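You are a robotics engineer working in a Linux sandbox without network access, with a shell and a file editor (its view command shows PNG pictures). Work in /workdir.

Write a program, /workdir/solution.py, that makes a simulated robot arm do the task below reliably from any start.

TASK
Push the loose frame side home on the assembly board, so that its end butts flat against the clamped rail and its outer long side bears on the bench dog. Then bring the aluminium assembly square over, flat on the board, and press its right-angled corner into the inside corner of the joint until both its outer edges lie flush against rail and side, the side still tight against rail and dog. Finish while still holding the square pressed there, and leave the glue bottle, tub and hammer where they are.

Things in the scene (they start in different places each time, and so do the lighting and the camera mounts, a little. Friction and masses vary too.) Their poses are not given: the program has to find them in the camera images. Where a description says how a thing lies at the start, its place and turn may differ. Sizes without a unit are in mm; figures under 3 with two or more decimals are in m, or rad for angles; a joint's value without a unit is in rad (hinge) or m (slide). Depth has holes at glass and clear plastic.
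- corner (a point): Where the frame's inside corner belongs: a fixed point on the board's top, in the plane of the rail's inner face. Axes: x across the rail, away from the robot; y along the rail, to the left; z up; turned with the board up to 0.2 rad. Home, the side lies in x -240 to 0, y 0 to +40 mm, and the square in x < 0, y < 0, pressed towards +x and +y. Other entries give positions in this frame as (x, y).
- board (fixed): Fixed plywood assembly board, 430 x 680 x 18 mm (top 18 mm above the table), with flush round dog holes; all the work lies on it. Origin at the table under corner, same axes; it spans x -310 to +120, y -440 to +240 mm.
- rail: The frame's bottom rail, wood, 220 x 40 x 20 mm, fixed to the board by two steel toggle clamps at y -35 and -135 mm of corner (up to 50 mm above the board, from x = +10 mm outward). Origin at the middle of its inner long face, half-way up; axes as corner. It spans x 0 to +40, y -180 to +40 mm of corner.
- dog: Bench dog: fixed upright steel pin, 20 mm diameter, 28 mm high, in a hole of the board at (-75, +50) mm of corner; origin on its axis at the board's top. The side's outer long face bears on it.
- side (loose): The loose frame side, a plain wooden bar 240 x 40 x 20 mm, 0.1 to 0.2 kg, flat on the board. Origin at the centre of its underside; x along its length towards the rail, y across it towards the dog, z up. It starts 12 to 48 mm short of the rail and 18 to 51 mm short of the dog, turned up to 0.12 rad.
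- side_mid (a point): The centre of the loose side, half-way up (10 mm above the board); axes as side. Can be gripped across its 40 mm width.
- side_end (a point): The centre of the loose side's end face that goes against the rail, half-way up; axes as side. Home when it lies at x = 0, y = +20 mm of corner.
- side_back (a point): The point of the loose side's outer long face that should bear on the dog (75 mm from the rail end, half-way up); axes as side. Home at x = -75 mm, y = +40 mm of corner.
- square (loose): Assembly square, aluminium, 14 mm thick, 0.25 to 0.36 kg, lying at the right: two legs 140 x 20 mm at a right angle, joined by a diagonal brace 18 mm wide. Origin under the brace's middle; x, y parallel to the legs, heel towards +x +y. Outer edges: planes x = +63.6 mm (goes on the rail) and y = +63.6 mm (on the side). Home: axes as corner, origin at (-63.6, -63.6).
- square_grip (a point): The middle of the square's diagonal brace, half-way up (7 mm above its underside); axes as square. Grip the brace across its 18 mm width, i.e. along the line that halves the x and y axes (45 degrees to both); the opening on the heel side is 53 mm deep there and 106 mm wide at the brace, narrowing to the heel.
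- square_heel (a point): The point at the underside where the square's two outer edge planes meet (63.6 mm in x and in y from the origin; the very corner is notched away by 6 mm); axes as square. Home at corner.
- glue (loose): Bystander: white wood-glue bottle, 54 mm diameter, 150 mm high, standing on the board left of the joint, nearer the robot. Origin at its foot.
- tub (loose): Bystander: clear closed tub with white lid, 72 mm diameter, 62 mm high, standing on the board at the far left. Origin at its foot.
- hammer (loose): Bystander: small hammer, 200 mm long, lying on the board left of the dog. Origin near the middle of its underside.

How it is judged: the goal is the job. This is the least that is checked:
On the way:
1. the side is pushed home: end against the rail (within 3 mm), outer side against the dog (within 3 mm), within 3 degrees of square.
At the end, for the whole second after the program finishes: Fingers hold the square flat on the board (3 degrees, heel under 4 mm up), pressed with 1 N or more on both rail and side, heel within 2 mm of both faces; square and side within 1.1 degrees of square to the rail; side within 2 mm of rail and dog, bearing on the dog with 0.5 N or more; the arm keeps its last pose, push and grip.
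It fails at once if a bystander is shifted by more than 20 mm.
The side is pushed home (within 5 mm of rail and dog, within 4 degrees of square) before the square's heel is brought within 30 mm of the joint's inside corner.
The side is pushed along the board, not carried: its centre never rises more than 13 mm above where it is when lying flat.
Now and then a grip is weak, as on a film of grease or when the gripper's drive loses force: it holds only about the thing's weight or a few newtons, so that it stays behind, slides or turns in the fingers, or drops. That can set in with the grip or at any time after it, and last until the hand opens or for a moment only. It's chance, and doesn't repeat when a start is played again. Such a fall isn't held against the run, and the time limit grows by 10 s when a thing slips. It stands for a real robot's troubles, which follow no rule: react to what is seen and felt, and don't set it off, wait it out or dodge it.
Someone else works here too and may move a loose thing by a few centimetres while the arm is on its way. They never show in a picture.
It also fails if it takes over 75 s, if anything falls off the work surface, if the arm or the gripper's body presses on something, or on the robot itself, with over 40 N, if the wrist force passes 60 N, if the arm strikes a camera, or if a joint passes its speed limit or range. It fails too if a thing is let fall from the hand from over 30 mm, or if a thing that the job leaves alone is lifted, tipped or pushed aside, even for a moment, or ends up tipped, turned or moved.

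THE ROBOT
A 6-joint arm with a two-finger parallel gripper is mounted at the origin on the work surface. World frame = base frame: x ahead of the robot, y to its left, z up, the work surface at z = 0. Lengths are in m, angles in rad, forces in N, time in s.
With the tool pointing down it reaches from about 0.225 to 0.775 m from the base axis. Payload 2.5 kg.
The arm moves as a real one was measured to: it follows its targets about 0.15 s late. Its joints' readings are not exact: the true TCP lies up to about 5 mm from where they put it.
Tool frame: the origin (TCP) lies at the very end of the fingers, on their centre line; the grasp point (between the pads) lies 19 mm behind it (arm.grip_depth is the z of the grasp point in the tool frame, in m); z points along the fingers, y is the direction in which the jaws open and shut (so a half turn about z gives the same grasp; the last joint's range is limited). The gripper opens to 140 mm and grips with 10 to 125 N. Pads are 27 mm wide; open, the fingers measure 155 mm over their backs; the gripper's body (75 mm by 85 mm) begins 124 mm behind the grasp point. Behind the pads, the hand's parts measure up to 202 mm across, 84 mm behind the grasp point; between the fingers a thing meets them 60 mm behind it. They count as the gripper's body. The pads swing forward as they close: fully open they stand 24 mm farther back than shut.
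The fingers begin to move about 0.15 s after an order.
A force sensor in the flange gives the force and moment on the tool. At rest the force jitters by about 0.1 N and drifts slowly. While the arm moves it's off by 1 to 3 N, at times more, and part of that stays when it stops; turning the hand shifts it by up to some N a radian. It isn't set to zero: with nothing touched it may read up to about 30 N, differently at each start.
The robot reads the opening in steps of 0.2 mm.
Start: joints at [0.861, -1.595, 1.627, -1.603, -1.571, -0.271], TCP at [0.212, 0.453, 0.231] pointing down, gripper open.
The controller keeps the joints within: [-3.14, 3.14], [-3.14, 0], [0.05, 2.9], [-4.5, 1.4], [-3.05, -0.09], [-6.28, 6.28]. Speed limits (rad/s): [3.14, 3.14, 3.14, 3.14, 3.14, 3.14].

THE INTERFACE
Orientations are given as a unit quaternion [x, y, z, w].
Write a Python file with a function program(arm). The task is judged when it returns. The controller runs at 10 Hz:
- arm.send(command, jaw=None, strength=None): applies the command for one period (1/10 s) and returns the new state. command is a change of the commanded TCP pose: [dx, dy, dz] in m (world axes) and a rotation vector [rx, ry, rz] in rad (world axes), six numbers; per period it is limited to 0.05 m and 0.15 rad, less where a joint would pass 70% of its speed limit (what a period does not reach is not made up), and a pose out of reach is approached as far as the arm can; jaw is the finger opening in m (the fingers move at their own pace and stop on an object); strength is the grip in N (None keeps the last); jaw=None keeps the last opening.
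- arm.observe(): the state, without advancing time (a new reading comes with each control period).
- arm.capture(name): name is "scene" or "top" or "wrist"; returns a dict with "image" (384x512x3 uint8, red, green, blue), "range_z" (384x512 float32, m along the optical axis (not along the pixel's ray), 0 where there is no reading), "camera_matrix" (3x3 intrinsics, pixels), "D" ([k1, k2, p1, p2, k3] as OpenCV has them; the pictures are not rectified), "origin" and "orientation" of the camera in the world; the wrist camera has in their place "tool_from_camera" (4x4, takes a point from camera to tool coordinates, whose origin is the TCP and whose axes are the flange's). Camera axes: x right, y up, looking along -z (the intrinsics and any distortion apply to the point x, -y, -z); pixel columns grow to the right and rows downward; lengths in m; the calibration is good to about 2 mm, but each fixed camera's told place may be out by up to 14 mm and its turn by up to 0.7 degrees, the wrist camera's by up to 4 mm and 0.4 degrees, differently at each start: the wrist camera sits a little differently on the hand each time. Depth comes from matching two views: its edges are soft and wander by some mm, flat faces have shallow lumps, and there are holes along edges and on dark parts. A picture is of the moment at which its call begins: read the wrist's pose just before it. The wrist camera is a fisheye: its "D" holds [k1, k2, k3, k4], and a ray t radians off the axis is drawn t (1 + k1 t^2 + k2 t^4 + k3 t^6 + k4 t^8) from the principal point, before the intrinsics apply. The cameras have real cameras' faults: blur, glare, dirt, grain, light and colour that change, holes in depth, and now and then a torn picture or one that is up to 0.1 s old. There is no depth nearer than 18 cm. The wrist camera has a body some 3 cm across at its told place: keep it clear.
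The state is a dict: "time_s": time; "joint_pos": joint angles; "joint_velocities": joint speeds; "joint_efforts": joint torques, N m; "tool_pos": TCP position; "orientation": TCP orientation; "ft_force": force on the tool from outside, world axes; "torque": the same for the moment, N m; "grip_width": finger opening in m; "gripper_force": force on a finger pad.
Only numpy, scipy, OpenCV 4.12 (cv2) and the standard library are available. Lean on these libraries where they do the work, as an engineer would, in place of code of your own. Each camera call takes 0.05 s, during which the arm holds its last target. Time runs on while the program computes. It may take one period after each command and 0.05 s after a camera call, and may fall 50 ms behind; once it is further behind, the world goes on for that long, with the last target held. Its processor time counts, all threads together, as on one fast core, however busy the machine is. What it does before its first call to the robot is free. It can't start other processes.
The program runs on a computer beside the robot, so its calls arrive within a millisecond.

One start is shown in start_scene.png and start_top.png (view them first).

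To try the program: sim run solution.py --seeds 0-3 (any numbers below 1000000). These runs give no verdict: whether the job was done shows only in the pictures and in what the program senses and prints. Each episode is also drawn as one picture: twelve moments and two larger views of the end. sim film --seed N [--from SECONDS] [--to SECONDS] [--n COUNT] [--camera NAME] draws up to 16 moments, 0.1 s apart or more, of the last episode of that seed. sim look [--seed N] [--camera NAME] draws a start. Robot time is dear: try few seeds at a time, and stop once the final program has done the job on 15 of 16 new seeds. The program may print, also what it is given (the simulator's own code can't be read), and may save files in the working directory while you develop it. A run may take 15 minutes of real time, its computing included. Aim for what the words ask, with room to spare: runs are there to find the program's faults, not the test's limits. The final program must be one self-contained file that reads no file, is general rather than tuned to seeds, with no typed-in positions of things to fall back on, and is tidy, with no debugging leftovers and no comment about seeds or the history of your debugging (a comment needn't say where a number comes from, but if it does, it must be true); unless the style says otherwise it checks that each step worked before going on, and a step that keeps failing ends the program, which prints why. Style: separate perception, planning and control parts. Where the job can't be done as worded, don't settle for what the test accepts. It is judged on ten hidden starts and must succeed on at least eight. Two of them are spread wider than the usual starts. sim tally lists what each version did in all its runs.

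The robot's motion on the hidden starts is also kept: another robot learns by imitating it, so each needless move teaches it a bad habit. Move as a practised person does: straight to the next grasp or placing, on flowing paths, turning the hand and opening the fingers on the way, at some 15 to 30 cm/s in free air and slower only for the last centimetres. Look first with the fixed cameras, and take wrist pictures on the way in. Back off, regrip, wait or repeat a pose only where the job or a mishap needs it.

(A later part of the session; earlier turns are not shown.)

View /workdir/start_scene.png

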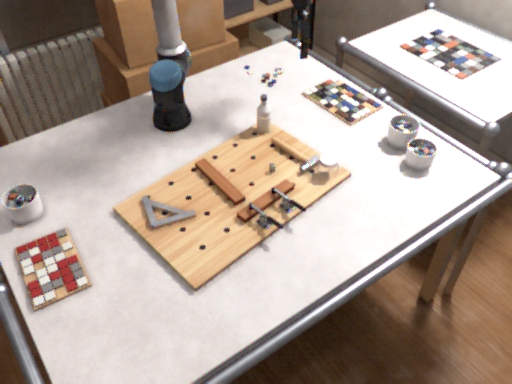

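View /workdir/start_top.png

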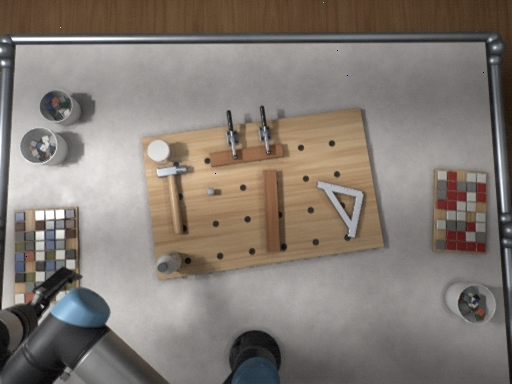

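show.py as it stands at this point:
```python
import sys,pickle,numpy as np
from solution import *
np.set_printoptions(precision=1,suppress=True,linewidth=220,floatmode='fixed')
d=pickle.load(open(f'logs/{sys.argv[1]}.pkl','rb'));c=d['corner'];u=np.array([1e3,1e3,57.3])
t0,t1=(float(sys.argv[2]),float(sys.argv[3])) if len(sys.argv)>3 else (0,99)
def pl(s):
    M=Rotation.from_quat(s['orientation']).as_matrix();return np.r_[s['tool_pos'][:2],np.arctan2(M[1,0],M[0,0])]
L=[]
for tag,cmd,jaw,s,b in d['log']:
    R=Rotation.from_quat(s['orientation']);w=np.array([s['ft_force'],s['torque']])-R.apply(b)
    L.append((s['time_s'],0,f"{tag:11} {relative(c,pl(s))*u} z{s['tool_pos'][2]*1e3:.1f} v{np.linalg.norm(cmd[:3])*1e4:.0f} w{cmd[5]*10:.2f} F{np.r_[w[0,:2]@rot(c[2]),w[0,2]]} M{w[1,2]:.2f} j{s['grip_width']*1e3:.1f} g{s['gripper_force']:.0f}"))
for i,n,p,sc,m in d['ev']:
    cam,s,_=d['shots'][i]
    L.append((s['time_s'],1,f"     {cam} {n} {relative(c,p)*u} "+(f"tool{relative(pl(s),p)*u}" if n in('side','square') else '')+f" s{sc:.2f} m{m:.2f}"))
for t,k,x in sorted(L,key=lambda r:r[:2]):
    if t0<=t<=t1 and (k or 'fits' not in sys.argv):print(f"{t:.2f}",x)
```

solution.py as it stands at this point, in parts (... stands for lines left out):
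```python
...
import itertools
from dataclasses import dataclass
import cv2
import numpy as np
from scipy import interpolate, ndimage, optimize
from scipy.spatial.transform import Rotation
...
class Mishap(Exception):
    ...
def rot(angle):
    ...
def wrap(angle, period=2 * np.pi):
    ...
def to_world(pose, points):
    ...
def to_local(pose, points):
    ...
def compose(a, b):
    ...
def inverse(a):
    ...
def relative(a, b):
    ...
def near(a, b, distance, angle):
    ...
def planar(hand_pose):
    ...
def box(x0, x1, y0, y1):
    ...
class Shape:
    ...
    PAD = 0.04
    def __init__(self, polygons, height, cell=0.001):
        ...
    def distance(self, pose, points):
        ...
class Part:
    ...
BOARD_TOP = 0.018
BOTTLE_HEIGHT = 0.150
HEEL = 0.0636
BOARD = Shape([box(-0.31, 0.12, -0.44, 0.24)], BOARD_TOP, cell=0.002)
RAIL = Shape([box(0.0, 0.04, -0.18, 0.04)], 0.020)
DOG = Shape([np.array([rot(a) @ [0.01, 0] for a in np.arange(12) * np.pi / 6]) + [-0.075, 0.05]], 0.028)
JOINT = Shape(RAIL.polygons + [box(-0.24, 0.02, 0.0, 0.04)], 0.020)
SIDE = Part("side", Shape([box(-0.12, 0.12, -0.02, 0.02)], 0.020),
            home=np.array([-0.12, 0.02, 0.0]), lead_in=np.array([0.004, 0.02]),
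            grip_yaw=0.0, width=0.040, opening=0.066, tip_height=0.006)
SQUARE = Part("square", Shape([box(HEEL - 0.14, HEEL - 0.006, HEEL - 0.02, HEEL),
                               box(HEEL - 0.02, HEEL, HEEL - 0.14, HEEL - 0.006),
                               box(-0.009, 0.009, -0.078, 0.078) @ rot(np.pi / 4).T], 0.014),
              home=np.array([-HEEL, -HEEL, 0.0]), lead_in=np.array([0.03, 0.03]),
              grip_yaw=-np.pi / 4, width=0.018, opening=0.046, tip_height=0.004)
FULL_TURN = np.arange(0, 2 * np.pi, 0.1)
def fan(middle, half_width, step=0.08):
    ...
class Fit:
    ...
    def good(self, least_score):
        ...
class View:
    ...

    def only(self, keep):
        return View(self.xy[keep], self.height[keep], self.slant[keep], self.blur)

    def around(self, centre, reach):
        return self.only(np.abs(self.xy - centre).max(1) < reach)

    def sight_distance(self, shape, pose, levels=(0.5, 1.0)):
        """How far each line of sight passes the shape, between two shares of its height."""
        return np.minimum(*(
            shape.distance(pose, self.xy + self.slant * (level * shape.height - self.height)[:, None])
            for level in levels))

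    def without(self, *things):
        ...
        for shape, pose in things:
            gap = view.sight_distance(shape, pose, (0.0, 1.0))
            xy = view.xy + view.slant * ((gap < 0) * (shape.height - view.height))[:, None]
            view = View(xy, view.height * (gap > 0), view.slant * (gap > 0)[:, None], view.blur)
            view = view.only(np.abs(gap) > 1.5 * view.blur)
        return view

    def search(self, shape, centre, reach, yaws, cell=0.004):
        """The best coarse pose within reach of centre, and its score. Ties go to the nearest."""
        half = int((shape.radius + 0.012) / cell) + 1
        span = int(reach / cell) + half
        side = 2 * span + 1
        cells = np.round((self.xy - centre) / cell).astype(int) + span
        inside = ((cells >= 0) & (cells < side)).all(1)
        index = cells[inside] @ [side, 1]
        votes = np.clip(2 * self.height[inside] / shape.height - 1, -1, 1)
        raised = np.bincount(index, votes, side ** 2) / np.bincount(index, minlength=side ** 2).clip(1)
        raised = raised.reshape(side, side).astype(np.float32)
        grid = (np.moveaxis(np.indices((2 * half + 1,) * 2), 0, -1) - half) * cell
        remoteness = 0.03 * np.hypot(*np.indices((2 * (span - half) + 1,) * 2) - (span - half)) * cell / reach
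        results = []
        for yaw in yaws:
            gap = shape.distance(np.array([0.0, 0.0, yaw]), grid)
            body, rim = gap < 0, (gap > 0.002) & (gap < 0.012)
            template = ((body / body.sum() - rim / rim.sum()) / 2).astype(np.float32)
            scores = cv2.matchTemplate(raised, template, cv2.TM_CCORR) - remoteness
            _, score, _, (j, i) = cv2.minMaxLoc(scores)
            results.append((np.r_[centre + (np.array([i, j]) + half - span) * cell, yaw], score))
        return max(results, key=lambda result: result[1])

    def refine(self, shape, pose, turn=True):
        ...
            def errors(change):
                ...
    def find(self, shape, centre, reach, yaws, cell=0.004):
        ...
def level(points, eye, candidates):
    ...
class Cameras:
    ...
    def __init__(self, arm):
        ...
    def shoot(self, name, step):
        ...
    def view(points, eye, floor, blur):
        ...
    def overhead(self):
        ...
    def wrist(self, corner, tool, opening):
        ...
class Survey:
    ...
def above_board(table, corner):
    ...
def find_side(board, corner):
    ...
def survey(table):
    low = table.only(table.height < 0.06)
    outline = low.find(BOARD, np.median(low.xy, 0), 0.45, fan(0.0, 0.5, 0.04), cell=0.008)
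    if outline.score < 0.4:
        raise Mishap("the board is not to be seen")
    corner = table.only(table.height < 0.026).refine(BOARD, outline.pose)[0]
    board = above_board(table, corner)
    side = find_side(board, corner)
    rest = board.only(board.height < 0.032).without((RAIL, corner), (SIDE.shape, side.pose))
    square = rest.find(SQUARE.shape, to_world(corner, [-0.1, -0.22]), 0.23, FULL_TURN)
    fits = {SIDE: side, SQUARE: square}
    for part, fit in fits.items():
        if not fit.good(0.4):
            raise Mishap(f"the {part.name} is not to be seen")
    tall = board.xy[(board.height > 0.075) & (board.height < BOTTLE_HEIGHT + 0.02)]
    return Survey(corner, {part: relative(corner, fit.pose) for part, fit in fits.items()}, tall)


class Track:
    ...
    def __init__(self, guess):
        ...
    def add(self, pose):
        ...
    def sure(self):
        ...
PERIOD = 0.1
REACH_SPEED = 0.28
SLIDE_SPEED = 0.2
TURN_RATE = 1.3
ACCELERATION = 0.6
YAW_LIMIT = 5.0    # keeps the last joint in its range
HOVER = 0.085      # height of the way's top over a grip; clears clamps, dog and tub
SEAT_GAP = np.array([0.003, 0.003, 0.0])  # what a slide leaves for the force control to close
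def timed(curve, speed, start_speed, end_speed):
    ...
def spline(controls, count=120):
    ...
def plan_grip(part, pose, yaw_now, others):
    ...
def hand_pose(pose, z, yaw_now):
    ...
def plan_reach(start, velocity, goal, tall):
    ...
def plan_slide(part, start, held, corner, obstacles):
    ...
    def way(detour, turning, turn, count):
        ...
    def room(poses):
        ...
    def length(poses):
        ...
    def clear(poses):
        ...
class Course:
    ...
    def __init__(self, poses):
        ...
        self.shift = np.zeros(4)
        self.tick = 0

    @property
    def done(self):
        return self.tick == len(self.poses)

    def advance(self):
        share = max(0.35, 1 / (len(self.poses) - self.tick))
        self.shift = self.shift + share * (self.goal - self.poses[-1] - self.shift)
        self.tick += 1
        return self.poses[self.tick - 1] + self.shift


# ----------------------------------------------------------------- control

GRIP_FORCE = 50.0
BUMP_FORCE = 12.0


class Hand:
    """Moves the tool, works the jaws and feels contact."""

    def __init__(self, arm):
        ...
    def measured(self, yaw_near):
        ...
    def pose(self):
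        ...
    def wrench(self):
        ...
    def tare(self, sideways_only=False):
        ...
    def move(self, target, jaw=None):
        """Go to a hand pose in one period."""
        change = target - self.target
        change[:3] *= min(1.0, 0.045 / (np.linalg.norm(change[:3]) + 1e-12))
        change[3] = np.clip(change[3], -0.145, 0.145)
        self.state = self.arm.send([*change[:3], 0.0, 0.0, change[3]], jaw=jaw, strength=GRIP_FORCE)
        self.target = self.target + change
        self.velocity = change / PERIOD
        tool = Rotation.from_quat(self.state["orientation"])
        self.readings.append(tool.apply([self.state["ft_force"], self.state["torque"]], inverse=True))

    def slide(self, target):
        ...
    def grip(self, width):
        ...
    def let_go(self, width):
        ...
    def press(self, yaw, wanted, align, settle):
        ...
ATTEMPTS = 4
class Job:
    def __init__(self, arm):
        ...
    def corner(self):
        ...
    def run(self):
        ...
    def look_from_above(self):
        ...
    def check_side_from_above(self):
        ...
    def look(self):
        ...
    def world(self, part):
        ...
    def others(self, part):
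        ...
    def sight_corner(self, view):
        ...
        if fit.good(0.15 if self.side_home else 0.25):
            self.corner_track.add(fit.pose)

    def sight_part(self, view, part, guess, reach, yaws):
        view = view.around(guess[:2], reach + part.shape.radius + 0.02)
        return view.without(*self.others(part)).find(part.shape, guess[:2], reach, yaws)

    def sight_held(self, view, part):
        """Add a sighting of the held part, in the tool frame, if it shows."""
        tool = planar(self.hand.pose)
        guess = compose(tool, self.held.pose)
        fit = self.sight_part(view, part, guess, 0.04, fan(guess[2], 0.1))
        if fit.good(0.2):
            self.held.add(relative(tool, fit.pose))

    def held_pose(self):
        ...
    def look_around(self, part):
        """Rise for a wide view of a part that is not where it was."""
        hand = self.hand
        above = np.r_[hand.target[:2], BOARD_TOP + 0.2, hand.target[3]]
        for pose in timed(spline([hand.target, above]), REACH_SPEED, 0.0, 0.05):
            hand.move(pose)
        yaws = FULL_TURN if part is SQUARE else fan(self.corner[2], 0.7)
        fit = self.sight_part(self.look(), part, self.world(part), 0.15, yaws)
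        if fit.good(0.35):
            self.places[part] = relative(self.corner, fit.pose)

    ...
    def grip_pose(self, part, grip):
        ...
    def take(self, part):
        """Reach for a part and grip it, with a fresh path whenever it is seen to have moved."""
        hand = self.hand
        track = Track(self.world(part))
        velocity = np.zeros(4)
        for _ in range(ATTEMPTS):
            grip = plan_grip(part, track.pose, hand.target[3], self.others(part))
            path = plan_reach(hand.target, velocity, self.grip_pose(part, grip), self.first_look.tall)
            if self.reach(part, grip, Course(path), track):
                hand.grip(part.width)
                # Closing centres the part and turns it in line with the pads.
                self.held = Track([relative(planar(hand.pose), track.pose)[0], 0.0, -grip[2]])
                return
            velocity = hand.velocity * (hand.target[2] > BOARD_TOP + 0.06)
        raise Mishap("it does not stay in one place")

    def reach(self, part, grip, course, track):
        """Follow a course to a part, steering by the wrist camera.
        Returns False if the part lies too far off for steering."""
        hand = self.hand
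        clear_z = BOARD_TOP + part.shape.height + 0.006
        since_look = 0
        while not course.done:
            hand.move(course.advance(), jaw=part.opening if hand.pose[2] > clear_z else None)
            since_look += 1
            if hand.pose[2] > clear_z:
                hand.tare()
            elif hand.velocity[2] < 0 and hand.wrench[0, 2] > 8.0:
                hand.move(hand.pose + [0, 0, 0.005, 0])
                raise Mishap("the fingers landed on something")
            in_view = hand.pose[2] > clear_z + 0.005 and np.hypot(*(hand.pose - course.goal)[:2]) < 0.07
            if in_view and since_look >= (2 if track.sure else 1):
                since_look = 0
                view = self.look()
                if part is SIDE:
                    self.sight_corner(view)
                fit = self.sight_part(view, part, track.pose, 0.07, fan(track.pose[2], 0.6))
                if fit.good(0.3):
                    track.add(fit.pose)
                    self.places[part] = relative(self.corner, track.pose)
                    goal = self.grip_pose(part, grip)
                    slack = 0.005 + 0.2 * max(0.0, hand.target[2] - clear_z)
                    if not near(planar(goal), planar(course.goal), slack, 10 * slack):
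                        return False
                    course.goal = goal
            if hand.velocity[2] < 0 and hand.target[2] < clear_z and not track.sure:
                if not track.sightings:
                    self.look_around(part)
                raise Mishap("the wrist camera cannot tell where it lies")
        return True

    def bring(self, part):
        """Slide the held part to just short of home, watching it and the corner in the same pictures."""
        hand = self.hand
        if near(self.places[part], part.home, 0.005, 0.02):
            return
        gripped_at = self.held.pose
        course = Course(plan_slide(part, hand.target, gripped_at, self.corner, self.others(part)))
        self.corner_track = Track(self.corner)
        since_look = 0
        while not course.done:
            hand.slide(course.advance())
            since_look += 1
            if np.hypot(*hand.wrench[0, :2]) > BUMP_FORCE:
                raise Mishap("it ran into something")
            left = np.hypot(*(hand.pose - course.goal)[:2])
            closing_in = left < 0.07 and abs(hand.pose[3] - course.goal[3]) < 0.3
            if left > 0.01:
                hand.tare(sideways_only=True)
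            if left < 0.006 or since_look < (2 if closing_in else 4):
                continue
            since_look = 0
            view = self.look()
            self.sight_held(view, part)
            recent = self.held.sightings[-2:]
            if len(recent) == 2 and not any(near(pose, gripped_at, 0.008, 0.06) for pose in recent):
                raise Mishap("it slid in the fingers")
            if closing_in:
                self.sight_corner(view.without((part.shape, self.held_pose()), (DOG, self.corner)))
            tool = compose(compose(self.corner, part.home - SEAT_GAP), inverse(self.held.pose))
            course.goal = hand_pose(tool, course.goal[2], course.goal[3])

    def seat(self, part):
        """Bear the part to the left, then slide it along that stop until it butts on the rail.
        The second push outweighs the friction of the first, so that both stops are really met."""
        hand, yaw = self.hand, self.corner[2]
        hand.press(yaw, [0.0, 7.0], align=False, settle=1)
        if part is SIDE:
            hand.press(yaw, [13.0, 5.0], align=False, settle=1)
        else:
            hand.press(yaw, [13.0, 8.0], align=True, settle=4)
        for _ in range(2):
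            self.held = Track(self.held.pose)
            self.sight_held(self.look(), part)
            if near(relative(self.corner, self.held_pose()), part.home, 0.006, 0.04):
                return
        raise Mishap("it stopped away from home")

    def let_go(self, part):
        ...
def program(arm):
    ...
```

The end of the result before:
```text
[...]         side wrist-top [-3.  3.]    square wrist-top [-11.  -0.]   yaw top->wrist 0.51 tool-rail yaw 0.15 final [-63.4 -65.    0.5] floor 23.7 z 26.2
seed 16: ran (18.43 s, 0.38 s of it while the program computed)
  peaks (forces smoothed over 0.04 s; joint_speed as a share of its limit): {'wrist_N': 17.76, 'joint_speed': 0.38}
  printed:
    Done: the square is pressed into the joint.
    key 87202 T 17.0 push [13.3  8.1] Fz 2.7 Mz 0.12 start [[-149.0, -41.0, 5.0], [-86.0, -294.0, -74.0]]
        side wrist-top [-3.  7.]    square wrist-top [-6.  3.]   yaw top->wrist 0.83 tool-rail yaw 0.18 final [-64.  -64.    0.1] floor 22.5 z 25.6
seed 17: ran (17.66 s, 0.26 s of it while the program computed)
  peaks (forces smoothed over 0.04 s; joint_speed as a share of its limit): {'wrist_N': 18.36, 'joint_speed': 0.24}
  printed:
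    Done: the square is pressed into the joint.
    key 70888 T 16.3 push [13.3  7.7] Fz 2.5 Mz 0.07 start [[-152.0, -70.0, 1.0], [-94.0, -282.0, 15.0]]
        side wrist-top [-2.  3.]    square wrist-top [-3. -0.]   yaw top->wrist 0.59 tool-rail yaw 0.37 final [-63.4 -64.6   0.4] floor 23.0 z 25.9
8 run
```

```bash
cd /workdir; python3 show.py 78490 3.5 16; cat > fin.py <<'E'
import cv2,sys,glob,numpy as np,os
ims=[]
for s in sys.argv[1:]:
    f=max(glob.glob(f'pics/film_*_{s}.png'),key=os.path.getmtime);im=cv2.imread(f)[675:1125,:600].copy()
    cv2.putText(im,s,(520,440),0,.8,(0,255,255),2);ims.append(im)
ims+=[ims[0]*0]*(-len(ims)%3)
cv2.imwrite('m.png',np.vstack([np.hstack(ims[i:i+3]) for i in range(0,len(ims),3)]))
E
python3 fin.py 7 10 11 12 13 14 15 16 17
```

View /workdir/m.png

```text
3.52 grip/take   [-147.3  -15.9   -7.3] z27.3 v0 w0.00 F[ 0.2  0.1 -0.3] M0.01 j56.0 g0
3.62 grip/take   [-146.9  -15.8   -7.3] z27.4 v0 w0.00 F[-0.6 -0.5  6.5] M0.01 j37.2 g52
3.73 grip/take   [-146.9  -15.8   -7.3] z27.3 v0 w0.00 F[-1.3 -0.5  6.5] M-0.02 j37.2 g51
3.83 bring       [-146.8  -15.6   -7.3] z27.2 v29 w0.02 F[ 0.5 -0.5 -0.7] M-0.01 j38.0 g39
3.92 bring       [-145.6  -14.1   -7.1] z26.9 v78 w0.23 F[-1.0 -0.5 -0.5] M-0.00 j39.7 g4
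4.03 let_go/let_go [-142.4  -10.6   -6.4] z27.0 v0 w0.00 F[ 0.1 -0.2 -0.7] M-0.01 j39.7 g4
4.12 let_go/let_go [-140.7   -8.8   -6.0] z26.9 v0 w0.00 F[ 0.4  0.3 -0.7] M0.01 j49.8 g0
4.22 reach/take  [-140.3   -8.3   -5.9] z27.2 v29 w-0.00 F[ 0.2  0.6 -1.3] M0.01 j54.0 g0
4.33 reach/take  [-140.2   -8.1   -5.8] z29.4 v88 w-0.00 F[ 0.7  0.4 -1.5] M0.01 j54.0 g0
4.42 reach/take  [-140.2   -8.1   -5.8] z36.1 v147 w-0.00 F[ 0.9 -0.2 -1.2] M-0.00 j54.0 g0
4.53 reach/take  [-140.1   -8.2   -5.8] z47.6 v138 w-0.02 F[ 0.5  0.4 -1.4] M-0.02 j54.0 g0
4.62 reach/take  [-140.3   -8.5   -5.9] z60.4 v77 w-0.06 F[0.4 0.4 0.6] M-0.00 j54.0 g0
4.62      wrist rail [ 0.1  1.2 -0.4]  s0.50 m0.08
4.62      wrist side [-141.4   -9.2   -6.2] tool[-1.1 -0.9 -0.3] s0.62 m0.10
4.78 reach/take  [-141.5   -9.8   -6.2] z72.0 v16 w-0.05 F[-0.4  0.0  0.6] M0.00 j65.9 g0
4.78      wrist rail [-0.3  1.5 -0.4]  s0.52 m0.08
4.78      wrist side [-141.9   -9.3   -6.2] tool[-0.4  0.4 -0.0] s0.75 m0.08
4.92 reach/take  [-142.7  -10.9   -6.5] z73.5 v72 w0.00 F[-0.2  0.5  0.9] M-0.01 j65.9 g0
5.03 reach/take  [-142.9  -10.9   -6.5] z69.0 v118 w0.01 F[-0.2 -0.4  1.3] M0.00 j65.9 g0
5.03      wrist rail [-0.2  1.2 -0.4]  s0.50 m0.08
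5.03      wrist side [-141.4   -9.4   -6.2] tool[1.3 1.7 0.3] s0.76 m0.08
5.17 reach/take  [-142.9  -10.6   -6.4] z57.5 v95 w0.01 F[0.6 0.3 0.9] M0.01 j65.9 g0
5.28 reach/take  [-142.5  -10.3   -6.4] z49.9 v71 w0.01 F[-0.1  0.7 -0.3] M-0.00 j65.9 g0
5.28      wrist rail [ 0.1  1.8 -0.5]  s0.44 m0.08
5.28      wrist side [-141.6   -9.1   -6.2] tool[0.8 1.2 0.2] s0.73 m0.08
5.42 reach/take  [-142.1   -9.9   -6.3] z40.6 v52 w0.01 F[-0.4 -0.6 -0.4] M0.01 j65.9 g0
5.53 reach/take  [-142.0   -9.7   -6.3] z36.0 v39 w0.01 F[-0.1 -0.6 -0.5] M0.00 j65.9 g0
5.62 reach/take  [-141.8   -9.5   -6.3] z31.8 v29 w0.01 F[-0.4 -0.3 -0.4] M-0.01 j65.9 g0
5.72 grip/take   [-141.7   -9.4   -6.2] z28.7 v0 w0.00 F[ 0.3 -0.3 -0.9] M0.01 j65.9 g0
5.83 grip/take   [-141.6   -9.3   -6.2] z27.3 v0 w0.00 F[ 0.3 -0.1 -0.7] M-0.00 j56.0 g0
5.92 grip/take   [-141.3   -9.2   -6.2] z27.5 v0 w0.00 F[-0.4 -0.2  4.0] M-0.01 j37.2 g52
6.03 grip/take   [-141.3   -9.2   -6.2] z27.4 v0 w0.00 F[-1.4 -0.5  6.0] M-0.02 j37.2 g52
6.12 bring       [-141.1   -9.0   -6.2] z27.3 v29 w0.03 F[-2.1 -1.8  5.4] M0.01 j37.2 g52
6.22 bring       [-139.8   -7.5   -5.9] z27.3 v73 w0.28 F[-0.5 -1.4  3.7] M-0.01 j37.2 g51
6.22      wrist side [-139.5   -7.4   -6.1] tool[ 0.3  0.1 -0.1] s0.51 m0.07
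6.22      wrist rail [ 0.1  1.8 -0.4]  s0.38 m0.08
6.38 bring       [-135.8   -2.4   -4.6] z27.3 v62 w0.36 F[ 1.2 -0.5  1.2] M-0.00 j37.8 g41
6.47 bring       [-132.8    1.4   -3.1] z27.3 v48 w0.25 F[ 1.7  0.3 -0.3] M0.00 j37.8 g40
6.47      wrist side [-132.5    1.7   -3.4] tool[ 0.3  0.2 -0.2] s0.51 m0.07
6.47      wrist rail [ 0.3  1.5 -0.6]  s0.47 m0.08
6.62 bring       [-129.2    6.5   -1.3] z27.3 v43 w0.10 F[1.3 0.3 0.7] M-0.00 j37.8 g40
6.72 bring       [-127.3    9.5   -0.7] z27.4 v34 w0.00 F[ 0.5 -0.7  0.7] M0.01 j37.8 g40
6.72      wrist side [-127.1    9.7   -0.9] tool[ 0.2  0.2 -0.2] s0.51 m0.07
6.72      wrist rail [ 1.9  4.6 -0.1]  s0.53 m0.07
6.88 bring       [-125.1   13.3   -0.4] z27.4 v25 w0.01 F[0.1 0.1 1.1] M0.01 j37.8 g40
6.97 bring       [-124.2   15.3   -0.3] z27.4 v18 w0.01 F[ 0.2 -0.3  1.0] M0.01 j37.8 g40
7.08 bring       [-123.5   17.1   -0.3] z27.4 v14 w0.01 F[ 0.8 -0.0  1.4] M0.02 j37.8 g40
7.17 press/seat  [-123.1   18.5   -0.2] z27.4 v5 w0.00 F[ 0.8 -0.0  1.5] M0.02 j37.8 g40
7.28 press/seat  [-122.9   19.4   -0.2] z27.4 v5 w0.00 F[ 1.2 -0.2  1.1] M0.03 j37.8 g40
7.38 press/seat  [-122.8   20.0   -0.2] z27.4 v5 w0.00 F[ 1.0 -0.3  1.5] M0.03 j37.8 g40
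7.47 press/seat  [-122.8   20.5   -0.2] z27.4 v5 w0.00 F[ 1.1 -0.4  1.4] M0.02 j37.8 g40
7.58 press/seat  [-122.8   21.0   -0.2] z27.4 v5 w0.00 F[ 1.2 -0.2  1.0] M0.02 j37.8 g40
7.67 press/seat  [-122.8   21.5   -0.2] z27.4 v5 w0.00 F[ 1.5 -0.1  1.1] M0.01 j37.8 g40
7.78 press/seat  [-122.8   21.7   -0.2] z27.4 v5 w0.00 F[ 0.7 -2.6  2.3] M-0.04 j37.8 g40
7.88 press/seat  [-122.8   21.9   -0.2] z27.4 v3 w0.00 F[ 0.2 -4.2  2.9] M-0.11 j37.8 g40
7.97 press/seat  [-122.8   22.1   -0.2] z27.4 v2 w0.00 F[-0.1 -5.8  3.1] M-0.18 j37.8 g40
8.07 press/seat  [-122.7   22.2   -0.2] z27.4 v6 w0.00 F[-0.6 -6.4  2.8] M-0.21 j37.8 g40
8.18 press/seat  [-122.5   22.2   -0.2] z27.3 v6 w0.00 F[-1.3 -6.5  2.1] M-0.23 j37.8 g40
8.28 press/seat  [-122.1   22.1   -0.2] z27.3 v5 w0.00 F[-1.7 -5.8  1.8] M-0.28 j37.8 g40
8.38 press/seat  [-121.6   22.1   -0.2] z27.3 v5 w0.00 F[-1.2 -5.2  1.5] M-0.26 j37.8 g40
8.47 press/seat  [-121.1   22.1   -0.2] z27.3 v5 w0.00 F[-1.2 -5.0  1.6] M-0.26 j37.8 g40
8.57 press/seat  [-120.6   22.1   -0.2] z27.3 v5 w0.00 F[-1.2 -4.8  1.5] M-0.26 j37.8 g40
8.68 press/seat  [-120.0   22.1   -0.2] z27.3 v5 w0.00 F[-1.2 -5.1  1.7] M-0.25 j37.8 g40
8.78 press/seat  [-119.5   22.0   -0.2] z27.3 v5 w0.00 F[-1.4 -5.4  1.6] M-0.25 j37.8 g40
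8.88 press/seat  [-119.0   22.0   -0.2] z27.2 v5 w0.00 F[-1.9 -5.1  1.3] M-0.27 j37.8 g40
8.97 press/seat  [-118.6   22.0   -0.2] z27.2 v5 w0.00 F[-2.0 -5.1  0.7] M-0.27 j37.8 g40
9.07 press/seat  [-118.1   22.0   -0.2] z27.1 v5 w0.00 F[-1.6 -4.9  0.7] M-0.26 j37.8 g40
9.18 press/seat  [-117.6   22.0   -0.2] z27.1 v5 w0.00 F[-2.2 -4.9  0.5] M-0.27 j37.8 g40
9.28 press/seat  [-117.1   22.0   -0.2] z27.1 v5 w0.00 F[-2.2 -5.2  0.1] M-0.28 j37.8 g40
9.38 press/seat  [-116.6   22.0   -0.2] z27.1 v5 w0.00 F[-1.9 -5.2  0.1] M-0.26 j37.8 g40
9.47 press/seat  [-116.1   22.0   -0.2] z27.1 v5 w0.00 F[-2.3 -5.1  0.1] M-0.27 j37.8 g40
9.57 press/seat  [-115.6   21.9   -0.2] z27.1 v5 w0.00 F[-2.0 -5.1  0.1] M-0.26 j37.8 g40
9.68 press/seat  [-115.1   21.9   -0.2] z27.1 v5 w0.00 F[-2.0 -5.2  0.3] M-0.26 j37.8 g40
9.78 press/seat  [-114.6   21.9   -0.2] z27.1 v5 w0.00 F[-1.9 -5.3  0.4] M-0.26 j37.8 g40
9.88 press/seat  [-114.1   21.9   -0.2] z27.1 v5 w0.00 F[-1.8 -5.2  0.6] M-0.26 j37.8 g40
9.97 press/seat  [-113.7   21.9   -0.2] z27.1 v5 w0.00 F[-1.9 -5.0  0.4] M-0.27 j37.8 g40
10.07 press/seat  [-113.2   21.9   -0.2] z27.1 v5 w0.00 F[-2.1 -5.1  0.4] M-0.27 j37.8 g40
10.18 press/seat  [-112.6   21.8   -0.2] z27.1 v5 w0.00 F[-2.1 -4.9  0.1] M-0.26 j37.8 g40
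10.28 press/seat  [-112.2   21.8   -0.2] z27.1 v5 w0.00 F[-2.2 -5.2 -0.0] M-0.26 j37.8 g40
10.38 press/seat  [-111.7   21.8   -0.2] z27.1 v5 w0.00 F[-2.4 -5.1  0.3] M-0.26 j37.8 g40
10.47 let_go/let_go [-111.3   21.8   -0.2] z27.1 v13 w-0.01 F[-2.2 -4.3  0.9] M-0.26 j37.8 g40
10.57 let_go/let_go [-111.4   21.9   -0.2] z27.1 v0 w0.00 F[ 0.9  1.5 -0.7] M0.01 j47.7 g0
10.68 reach/take  [-111.6   21.9   -0.2] z27.3 v29 w-0.00 F[ 0.9  0.9 -0.9] M0.01 j54.0 g0
10.78 reach/take  [-111.8   21.8   -0.2] z29.5 v86 w-0.00 F[ 1.1  1.4 -2.6] M0.00 j54.0 g0
10.88 reach/take  [-111.8   21.8   -0.2] z35.9 v141 w-0.00 F[ 1.2  1.2 -1.7] M0.01 j54.0 g0
10.97 reach/take  [-111.7   21.8   -0.2] z46.9 v121 w-0.00 F[ 0.8  1.3 -1.5] M-0.00 j54.0 g0
11.07 reach/take  [-111.4   21.9   -0.2] z58.5 v64 w-0.01 F[-0.5  0.6  1.0] M0.01 j54.0 g0
11.07      wrist rail [-0.6  0.9 -0.0]  s0.70 m0.25
11.07      wrist side [-121.5   21.7   -0.7] tool[-10.1  -0.2  -0.5] s0.56 m0.07
11.22 reach/take  [-111.7   22.0   -0.3] z68.8 v34 w-0.03 F[0.8 0.1 1.0] M0.00 j65.9 g0
11.22      wrist rail [-0.7  0.9 -0.0]  s0.71 m0.23
11.22      wrist side [-122.3   22.0   -0.8] tool[-10.6  -0.0  -0.5] s0.67 m0.08
11.38 reach/take  [-114.3   21.9   -0.4] z70.5 v64 w-0.02 F[ 0.7 -0.4  0.4] M0.01 j65.9 g0
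11.47 reach/take  [-116.2   22.0   -0.5] z66.8 v109 w-0.01 F[-0.4 -0.1  0.9] M-0.01 j65.9 g0
11.47      wrist rail [-0.7  1.0  0.0]  s0.70 m0.24
11.47      wrist side [-122.5   22.0   -0.8] tool[-6.3 -0.0 -0.3] s0.69 m0.08
11.62 reach/take  [-118.7   22.0   -0.6] z56.6 v92 w-0.01 F[-0.3 -0.2  0.0] M0.01 j65.9 g0
11.72 reach/take  [-119.6   22.0   -0.7] z49.4 v69 w-0.00 F[-0.5  0.1 -0.1] M-0.01 j65.9 g0
11.72      wrist rail [-0.9  1.4  0.0]  s0.64 m0.27
11.72      wrist side [-123.8   22.0   -0.7] tool[-4.1 -0.0  0.0] s0.68 m0.08
11.88 reach/take  [-120.8   22.0   -0.7] z40.3 v51 w-0.00 F[0.3 0.1 0.0] M-0.00 j65.9 g0
11.97 reach/take  [-121.3   22.0   -0.7] z35.9 v38 w-0.00 F[ 0.3 -0.3 -0.6] M0.00 j65.9 g0
12.07 reach/take  [-121.8   22.0   -0.7] z31.8 v29 w-0.00 F[ 0.0 -0.2 -0.4] M-0.00 j65.9 g0
12.18 grip/take   [-122.3   22.0   -0.8] z28.7 v0 w0.00 F[ 0.3  0.3 -0.0] M0.00 j65.9 g0
12.28 grip/take   [-122.5   22.0   -0.8] z27.4 v0 w0.00 F[ 0.1  0.1 -0.0] M-0.01 j56.0 g0
12.38 grip/take   [-122.5   22.0   -0.8] z27.5 v0 w0.00 F[-4.2 -1.0 12.0] M0.02 j37.2 g52
12.47 grip/take   [-122.5   22.0   -0.8] z27.5 v0 w0.00 F[-3.5 -1.5  8.6] M0.04 j37.2 g51
12.57 press/seat  [-122.5   22.0   -0.8] z27.5 v5 w0.00 F[-3.4 -2.0  7.7] M0.04 j37.2 g51
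12.68 press/seat  [-122.5   22.1   -0.8] z27.5 v4 w0.00 F[-2.3 -2.8  5.2] M0.04 j37.2 g51
12.78 press/seat  [-122.5   22.2   -0.8] z27.5 v3 w0.00 F[-1.5 -3.9  3.1] M-0.05 j37.2 g51
12.88 press/seat  [-122.5   22.3   -0.8] z27.6 v2 w0.00 F[-1.3 -4.9  2.3] M-0.13 j37.2 g51
12.97 press/seat  [-122.5   22.4   -0.8] z27.6 v1 w0.00 F[-1.5 -5.8  2.3] M-0.19 j37.2 g51
13.07 press/seat  [-122.5   22.4   -0.8] z27.6 v5 w0.00 F[-2.1 -6.5  3.1] M-0.20 j37.2 g51
13.18 press/seat  [-122.4   22.4   -0.8] z27.6 v5 w0.00 F[-5.4 -7.4  5.4] M-0.21 j37.2 g51
13.28 press/seat  [-122.3   22.4   -0.8] z27.6 v4 w0.00 F[-8.3 -7.7  6.9] M-0.22 j37.2 g51
13.38 press/seat  [-122.2   22.3   -0.8] z27.6 v3 w0.00 F[-10.3  -7.1   7.2] M-0.26 j37.2 g51
13.47 press/seat  [-122.2   22.3   -0.8] z27.6 v3 w0.00 F[-10.8  -6.5   5.4] M-0.25 j37.2 g51
13.57 press/seat  [-122.2   22.2   -0.8] z27.7 v2 w0.00 F[-10.5  -5.1   3.4] M-0.23 j37.2 g51
13.68 press/seat  [-122.2   22.2   -0.8] z27.7 v1 w0.00 F[-10.6  -4.6   2.2] M-0.21 j37.2 g51
13.78 press/seat  [-122.2   22.2   -0.8] z27.7 v1 w0.00 F[-11.2  -4.4   2.0] M-0.22 j37.2 g50
13.78      wrist side [-123.9   22.2   -1.0] tool[-1.7  0.0 -0.2] s0.47 m0.07
13.93 let_go/let_go [-122.2   22.2   -0.8] z27.7 v18 w-0.00 F[-10.6  -4.1   2.6] M-0.22 j37.2 g51
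14.03 let_go/let_go [-122.0   22.2   -0.8] z27.7 v0 w0.00 F[ 0.4 -0.1  0.5] M0.00 j47.3 g0
14.12 reach/take  [-122.1   22.2   -0.8] z28.0 v29 w0.00 F[-0.2 -0.4  0.1] M-0.01 j54.0 g0
14.22 reach/take  [-122.3   22.2   -0.8] z30.2 v87 w-0.00 F[-0.1 -0.2 -1.2] M0.02 j54.0 g0
14.32 reach/take  [-122.3   22.1   -0.8] z36.7 v146 w-0.01 F[-0.3  0.2 -2.3] M-0.01 j54.0 g0
14.43 reach/take  [-122.2   21.6   -0.9] z48.6 v195 w-0.08 F[ 0.6 -0.1 -1.7] M0.01 j54.0 g0
14.53 reach/take  [-121.8   19.2   -1.2] z64.7 v167 w-0.22 F[0.5 1.8 0.4] M-0.00 j54.0 g0
14.62 reach/take  [-121.2   12.6   -2.2] z80.0 v186 w-0.41 F[0.3 1.2 1.0] M-0.00 j46.6 g0
14.72 reach/take  [-120.4   -0.2   -4.2] z91.8 v230 w-0.58 F[-1.6  1.0  1.7] M0.01 j46.0 g0
14.82 reach/take  [-119.2  -19.0   -7.0] z99.6 v241 w-0.62 F[-2.9 -0.4  0.9] M0.01 j46.0 g0
14.93 reach/take  [-117.7  -41.3  -10.3] z104.4 v241 w-0.63 F[-1.6 -1.9  1.0] M-0.00 j46.0 g0
15.03 reach/take  [-116.2  -64.7  -13.8] z107.2 v241 w-0.63 F[-1.6 -0.9 -0.6] M0.00 j46.0 g0
15.12 reach/take  [-114.7  -88.6  -17.4] z108.7 v241 w-0.63 F[-2.1 -0.0 -0.8] M0.01 j46.0 g0
15.22 reach/take  [-113.3 -112.5  -21.0] z109.5 v241 w-0.63 F[-3.0  0.4  0.4] M0.02 j46.0 g0
15.32 reach/take  [-111.8 -136.5  -24.6] z109.9 v241 w-0.63 F[-2.7 -0.0  0.5] M0.03 j46.0 g0
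15.43 reach/take  [-110.3 -160.5  -28.2] z110.0 v241 w-0.63 F[-2.1  0.8  0.2] M0.04 j46.0 g0
15.53 reach/take  [-108.8 -184.4  -31.8] z109.9 v241 w-0.63 F[-2.5 -0.0 -0.8] M0.05 j46.0 g0
15.62 reach/take  [-107.3 -208.4  -35.4] z109.6 v241 w-0.63 F[-2.6 -0.9 -0.7] M0.05 j46.0 g0
15.72 reach/take  [-105.8 -232.2  -38.9] z108.2 v223 w-0.57 F[-1.6  0.5  0.5] M0.03 j46.0 g0
15.72      wrist square [-109.1 -292.6  177.4] tool[  35.3  -49.1 -143.8] s0.69 m0.10
15.88 reach/take  [-104.5 -260.1  -43.1] z104.0 v170 w-0.37 F[-3.1  0.5  0.4] M0.05 j46.0 g0
15.88      wrist square [-109.6 -293.0  177.5] tool[  18.7  -27.5 -139.4] s0.65 m0.08
```

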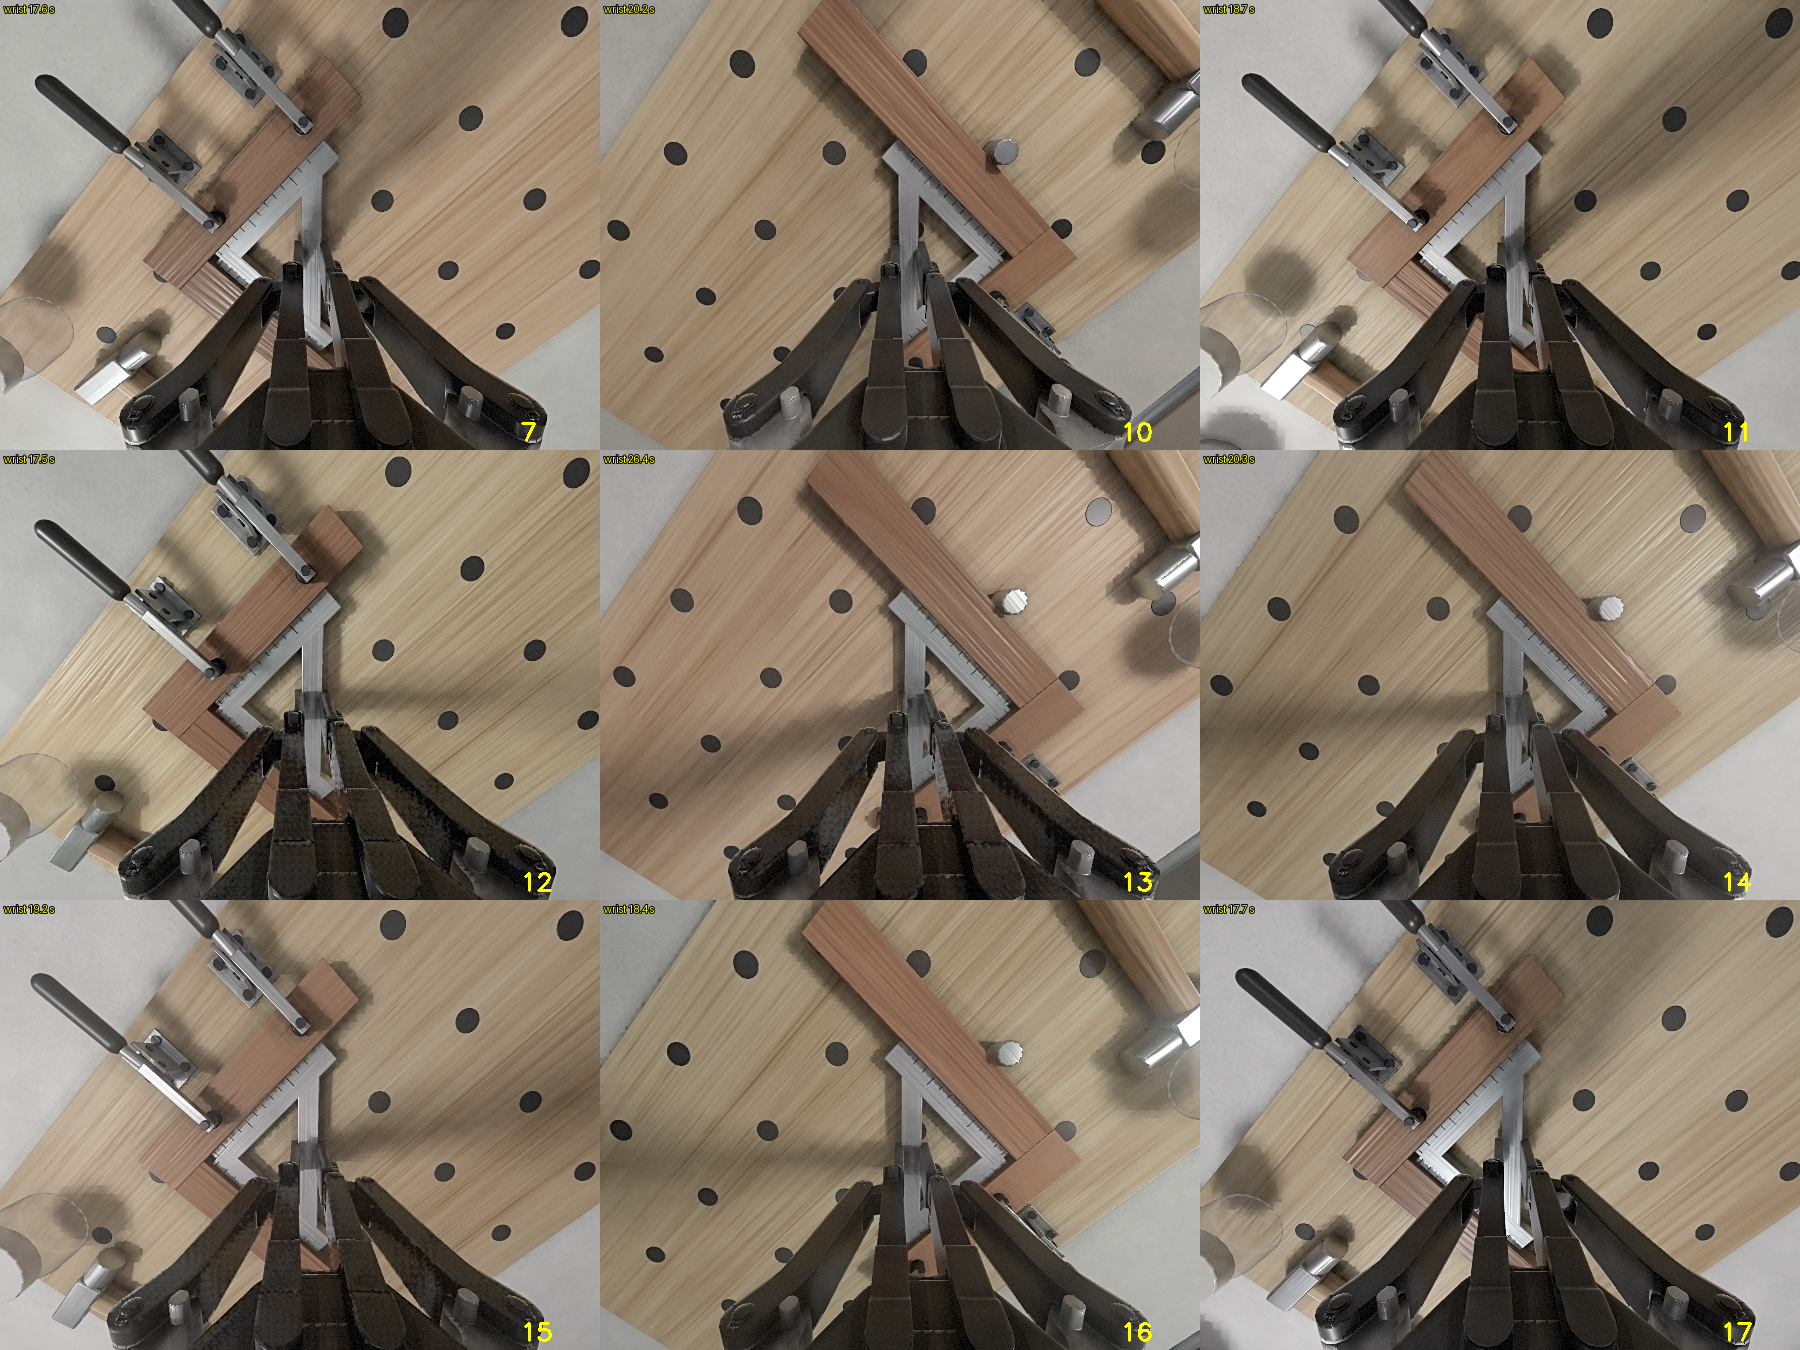

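```bash
cd /workdir; cat > t5.py <<'E'
from solution import *
import pickle,glob
np.set_printoptions(precision=1,suppress=True,linewidth=200)
u=np.array([1e3,1e3,57.3])
for f in sorted(glob.glob('logs/[0-9]*.pkl')):
    d=pickle.load(open(f,'rb'));out=f[5:]
    tops=[x for x in d['shots'] if x[0]=='top']
    for n,s,c in tops[-2:]:
        class A:
            def observe(_):return s
            def capture(_,n):return c
        fit=find_side(above_board(Cameras(A()).overhead(),d['first']),d['first'])
        out+=f"   {(relative(d['first'],fit.pose)-SIDE.home)*u} s{fit.score:.2f} m{fit.misfit:.2f}"
    ev=d['ev']
    out+=' | '+' '.join(f"{n}:{min(e[3] for e in ev if e[1]==n):.2f}/{max(e[4] for e in ev if e[1]==n):.2f}" for n in('side','square','rail','joint'))
    print(out)
E
python3 t5.py
```

```text
10913.pkl   [ 1.3 -0.4  0.1] s0.69 m0.20   [ 0.7 -3.  -1.9] s0.52 m0.28 | side:0.46/0.20 square:0.47/0.24 rail:0.18/0.13 joint:0.46/0.14
22208.pkl   [ 0.5  0.5 -0.3] s0.68 m0.17   [ 0.   0.3 -0.6] s0.38 m0.16 | side:0.47/0.17 square:0.47/0.23 rail:0.17/inf joint:0.46/0.15
36314.pkl   [-0.7 -0.7 -0.3] s0.69 m0.21   [-1.1 -1.9 -1.3] s0.55 m0.26 | side:0.46/0.21 square:0.45/0.23 rail:0.20/inf joint:0.45/0.15
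36589.pkl   [ 0.8 -1.4 -0.2] s0.65 m0.21   [-2.  -0.4 -2.3] s0.23 m0.28 | side:0.47/0.21 square:0.47/0.21 rail:0.41/0.09 joint:0.45/0.17
43092.pkl   [ 2.1 -0.6 -0.1] s0.67 m0.22   [ 0.8 -2.6  0.4] s0.48 m0.19 | side:0.46/0.22 square:0.47/0.21 rail:0.15/0.13 joint:0.39/0.12
54869.pkl   [-0.1  0.   0.8] s0.68 m0.21   [ 1.2 -2.1  0.3] s0.52 m0.18 | side:0.45/0.21 square:0.39/0.23 rail:0.21/0.12 joint:0.37/0.08
62770.pkl   [ 0.9 -1.4 -0.1] s0.68 m0.19   [5.4 0.3 1.4] s0.26 m0.21 | side:0.47/0.19 square:0.25/0.24 rail:0.20/0.13 joint:0.40/0.08
656.pkl   [-2.   1.3 -0.3] s0.70 m0.16   [-0.6  0.6 -0.3] s0.36 m0.17 | side:0.46/0.17 square:0.48/0.22 rail:0.23/0.11 joint:0.39/0.09
69244.pkl   [ 1.3  0.1 -1.4] s0.70 m0.16   [ 0.2 -1.5  0.2] s0.57 m0.18 | side:0.49/0.25 square:0.50/0.21 rail:0.33/0.29 joint:0.43/0.17
70888.pkl   [ 2.5 -2.  -0.4] s0.66 m0.23   [ 3.3 -2.7 -0.2] s0.29 m0.21 | side:0.46/0.23 square:0.45/0.22 rail:0.38/0.13 joint:0.40/0.08
72605.pkl   [-0.3  0.3 -1. ] s0.67 m0.22   [-0.2 -1.3 -0.7] s0.52 m0.25 | side:0.48/0.22 square:0.49/0.22 rail:0.23/0.13 joint:0.46/0.16
78490.pkl   [ 1.5 -0.8 -1.1] s0.68 m0.20   [-0.5  2.5  3.1] s0.21 m0.26 | side:0.47/0.21 square:0.47/0.24 rail:0.33/0.27 joint:0.42/0.19
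79667.pkl   [-0.   1.1 -1.5] s0.66 m0.18   [-0.2 -2.7 -1.6] s0.56 m0.26 | side:0.47/0.18 square:0.36/0.21 rail:0.21/0.12 joint:0.41/0.09
87202.pkl   [1.5 0.9 0.5] s0.68 m0.26   [ 2.6 -2.8  1. ] s0.30 m0.21 | side:0.48/0.26 square:0.43/0.22 rail:0.39/0.11 joint:0.44/0.14
90508.pkl   [ 0.5  0.9 -0.5] s0.70 m0.21   [ 0.5 -0.3 -0.4] s0.47 m0.16 | side:0.46/0.21 square:0.46/0.21 rail:0.13/inf joint:0.39/0.08
95242.pkl   [-0.7  0.7  0.7] s0.71 m0.18   [-0.1  0.1 -0.2] s0.44 m0.24 | side:0.49/0.19 square:0.43/0.23 rail:0.33/0.10 joint:0.39/0.09
```

```bash
cd /workdir; python3 - <<'E'
s=open('solution.py').read()
def rep(a,b):
    global s
    assert s.count(a)==1,a
    s=s.replace(a,b)
i=s.index("    def reach(self");j=s.index("    def bring(self")
s=s[:i]+'''    def reach(self, part, grip, course, track):
        """Follow a course to a part, steering by the wrist camera. The fingers go down beside
        it only once two pictures agree. Returns False if it lies too far off for steering."""
        hand = self.hand
        clear_z = course.goal[2] - part.tip_height + part.shape.height + 0.005
        sure = False
        since_look = pauses = 0
        while not course.done:
            pause = not sure and course.upcoming[2] < clear_z <= hand.target[2]
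            pauses += pause
            if pauses > ATTEMPTS:
                self.look_around(part)
                raise Mishap("the wrist camera cannot tell where it lies")
            above = hand.pose[2] > clear_z
            hand.move(hand.target if pause else course.advance(), jaw=part.opening if above else None)
            since_look += 1
            if above:
                hand.tare()
            elif hand.velocity[2] < 0 and hand.wrench[0, 2] > 8.0:
                hand.move(hand.pose + [0, 0, 0.005, 0])
                raise Mishap("the fingers landed on something")
            in_view = hand.pose[2] > clear_z and np.hypot(*(hand.pose - course.goal)[:2]) < 0.07
            if in_view and since_look >= (2 if sure else 1):
                since_look = 0
                sure = self.sight_loose(part, track) and track.sure
                goal = self.grip_pose(part, grip)
                slack = 0.005 + 0.2 * max(0.0, hand.target[2] - clear_z)
                if not near(planar(goal), planar(course.goal), slack, 10 * slack):
                    return False
                course.goal = goal
            if not sure and hand.velocity[2] < 0 and hand.target[2] < clear_z:
                return False
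        return True

'''+s[j:]
rep('''            velocity = hand.velocity * (hand.target[2] > BOARD_TOP + 0.06)
''','''            velocity = hand.velocity
            if velocity[2] < 0 and hand.target[2] < BOARD_TOP + 0.06:
                hand.move(hand.pose)
                velocity = np.zeros(4)
''')
rep('''    def sight_held(self''','''    def sight_loose(self, part, track):
        """Take a picture of a part on the board and add it to the track. Returns whether it showed."""
        view = self.look()
        if part is SIDE:
            self.sight_corner(view)
        fit = self.sight_part(view, part, track.pose, 0.07, fan(track.pose[2], 0.6))
        if fit.good(0.2):
            track.add(fit.pose)
            self.places[part] = relative(self.corner, track.pose)
        return fit.good(0.2)

    def sight_held(self''')
rep("fit.good(0.35)","fit.good(0.25)")
rep("        if not fit.good(0.4):\n","        if fit.score < 0.4:\n")
rep('''    def advance(self):''','''    @property
    def upcoming(self):
        return self.poses[self.tick] + self.shift

    def advance(self):''')
rep("part.home, 0.006, 0.04)","part.home, 0.008, 0.04)")
rep('''    def search(self, shape,''','''    def bare(self, shape, pose):
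        """Whether the floor shows where the shape should stand."""
        inside = self.sight_distance(shape, pose, (1.0, 1.0)) < -0.006
        return np.count_nonzero(inside & (self.height < 0.3 * shape.height)) > 40

    def search(self, shape,''')
rep('''        since_look = 0
        while not course.done:
            hand.slide(''','''        since_look = side_missing = 0
        while not course.done:
            hand.slide(''')
rep('''(DOG, self.corner)))
            tool =''','''(DOG, self.corner)))
                missing = self.side_home and view.bare(SIDE.shape, self.world(SIDE))
                side_missing = side_missing + 1 if missing else 0
                if side_missing > 1:
                    self.side_home = False
                    raise Mishap("the side is no longer home")
            tool =''')
rep('''        return np.minimum(*(
            shape.distance(pose, self.xy + self.slant * (level * shape.height - self.height)[:, None])
            for level in levels))''','''        return np.min([shape.distance(pose, self.xy + self.slant * (share * shape.height - self.height)[:, None])
                       for share in shares], 0)''')
rep("levels=(0.5, 1.0)","shares=(0.5, 1.0)")
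rep("passes the shape, between two shares of its height.","passes the shape at the given shares of its height.")
rep("(1.0, 1.0))","(1.0,))")
open('solution.py','w').write(s)
E
mk(){ cat solution.py > $1; cat >> $1; cat devtail.py >> $1; }
# A: parts are 40 mm / 20 deg from where the first look put them
mk devA.py <<'E'
_i0=Job.__init__
def _i(self,a):
    _i0(self,a); self.places[SIDE]=self.places[SIDE]+[-.02,.035,.2]; self.places[SQUARE]=self.places[SQUARE]+[.03,-.03,-.35]
Job.__init__=_i
E
# B: parts seem to jump 25 mm very late in the descent
mk devB.py <<'E'
_i0=Job.__init__; _sp=Job.sight_part; _late={}
def _i(self,a):
    _i0(self,a); _late.clear()
    for p in (SIDE,SQUARE): self.places[p]=self.places[p]+[0,-.025,0]
def _s(self,view,part,*a):
    f=_sp(self,view,part,*a)
    if self.hand.pose[2]<.062: _late[part]=1
    if part not in _late: f.pose=f.pose+np.r_[rot(self.corner[2])@[0,-.025],0]
    return f
Job.__init__=_i; Job.sight_part=_s
E
# C: side left 25 mm short of the rail and the top check blinded; later the square's grip is made weak in the press
mk devC.py <<'E'
_seat=Job.seat; _chk=Job.check_side_from_above; _i0=Job.__init__; _n={}
def _i(self,a): _i0(self,a); _n.clear(); globals()['GRIP_FORCE']=50.
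def _s(self,part):
    _n[part]=_n.get(part,0)+1
    if part is SIDE and _n[part]==1:
        for k in range(10): self.hand.slide(self.hand.target+np.r_[rot(self.corner[2])@[-.0025,0],0,0])
        return
    if part is SQUARE and _n[part]==1:
        self.hand.press(self.corner[2],[0,7.],False,1); raise Mishap('emulated')
    _seat(self,part)
Job.seat=_s; Job.__init__=_i; Job.check_side_from_above=lambda s:None
E
for t in "A 20" "B 21" "C 22"; do set -- $t; sim run dev$1.py --seeds $2; done
```

```text
seed 20: ran (19.42 s, 0.27 s of it while the program computed)
  peaks (forces smoothed over 0.04 s; joint_speed as a share of its limit): {'wrist_N': 18.84, 'joint_speed': 0.38}
  printed:
    Done: the square is pressed into the joint.
    key 62594 T 18.0 push [12.6  8.6] Fz 2.9 Mz 0.07 start [[-161.0, -20.0, 7.0], [-2.0, -311.0, -119.0]]
        side wrist-top [1. 3.]    square wrist-top [-2. -0.]   yaw top->wrist 0.65 tool-rail yaw 0.04 final [-62.8 -63.7   0.2] floor 22.7 z 25.5
seed 20 drawn, picture: /workdir/pics/film_27_20.png
1 run
seed 21: ran (22.46 s, 0.26 s of it while the program computed)
  peaks (forces smoothed over 0.04 s; joint_speed as a share of its limit): {'wrist_N': 17.65, 'joint_speed': 0.41}
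  printed:
    Done: the square is pressed into the joint.
    key 52742 T 21.1 push [13.2  8.1] Fz 2.7 Mz 0.11 start [[-155.0, -64.0, -5.0], [-22.0, -327.0, 119.0]]
        side wrist-top [-1.  1.]    square wrist-top [-8. -2.]   yaw top->wrist 0.94 tool-rail yaw 0.04 final [-63.6 -64.5   0.5] floor 22.1 z 25.1
seed 21 drawn, picture: /workdir/pics/film_28_21.png
1 run
seed 22: stopped at 32.80 s: the program stopped with an error, or used up its computing time (32.8 s, 0.25 s of it while the program computed)
  peaks (forces smoothed over 0.04 s; joint_speed as a share of its limit): {'wrist_N': 17.11, 'joint_speed': 0.42}
  printed:
    Traceback (most recent call last):
      File "/workdir/devC.py", line 905, in program
        pickle.dump(dict(log=A.log,shots=A.shots,ev=A.ev,corner=j.corner,first=j.first_look.corner),open(f'/workdir/logs/{key}.pkl','wb'))
        ~~~~~~~~~~~^^^^^^^^^^^^^^^^^^^^^^^^^^^^^^^^^^^^^^^^^^^^^^^^^^^^^^^^^^^^^^^^^^^^^^^^^^^^^^^^^^^^^^^^^^^^^^^^^^^^^^^^^^^^^^^^^^^^^^^
    OSError: [Errno 27] File too large
    square: the side is no longer home; trying again
    side: it slid in the fingers; trying again
    square: emulated; trying again
    Done: the square is pressed into the joint.
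    key 28248 T 32.7 push [11.2  8.4] Fz 1.8 Mz 0.06 start [[-177.0, -102.0, 4.0], [-51.0, -251.0, 145.0]]
        side wrist-top [-1.  1.]    square wrist-top [-3. -1.]   yaw top->wrist 1.65 tool-rail yaw -0.12 final [-63.3 -64.5   0.4] floor 20.6 z 24.3
seed 22 drawn, picture: /workdir/pics/film_29_22.png
1 run
```

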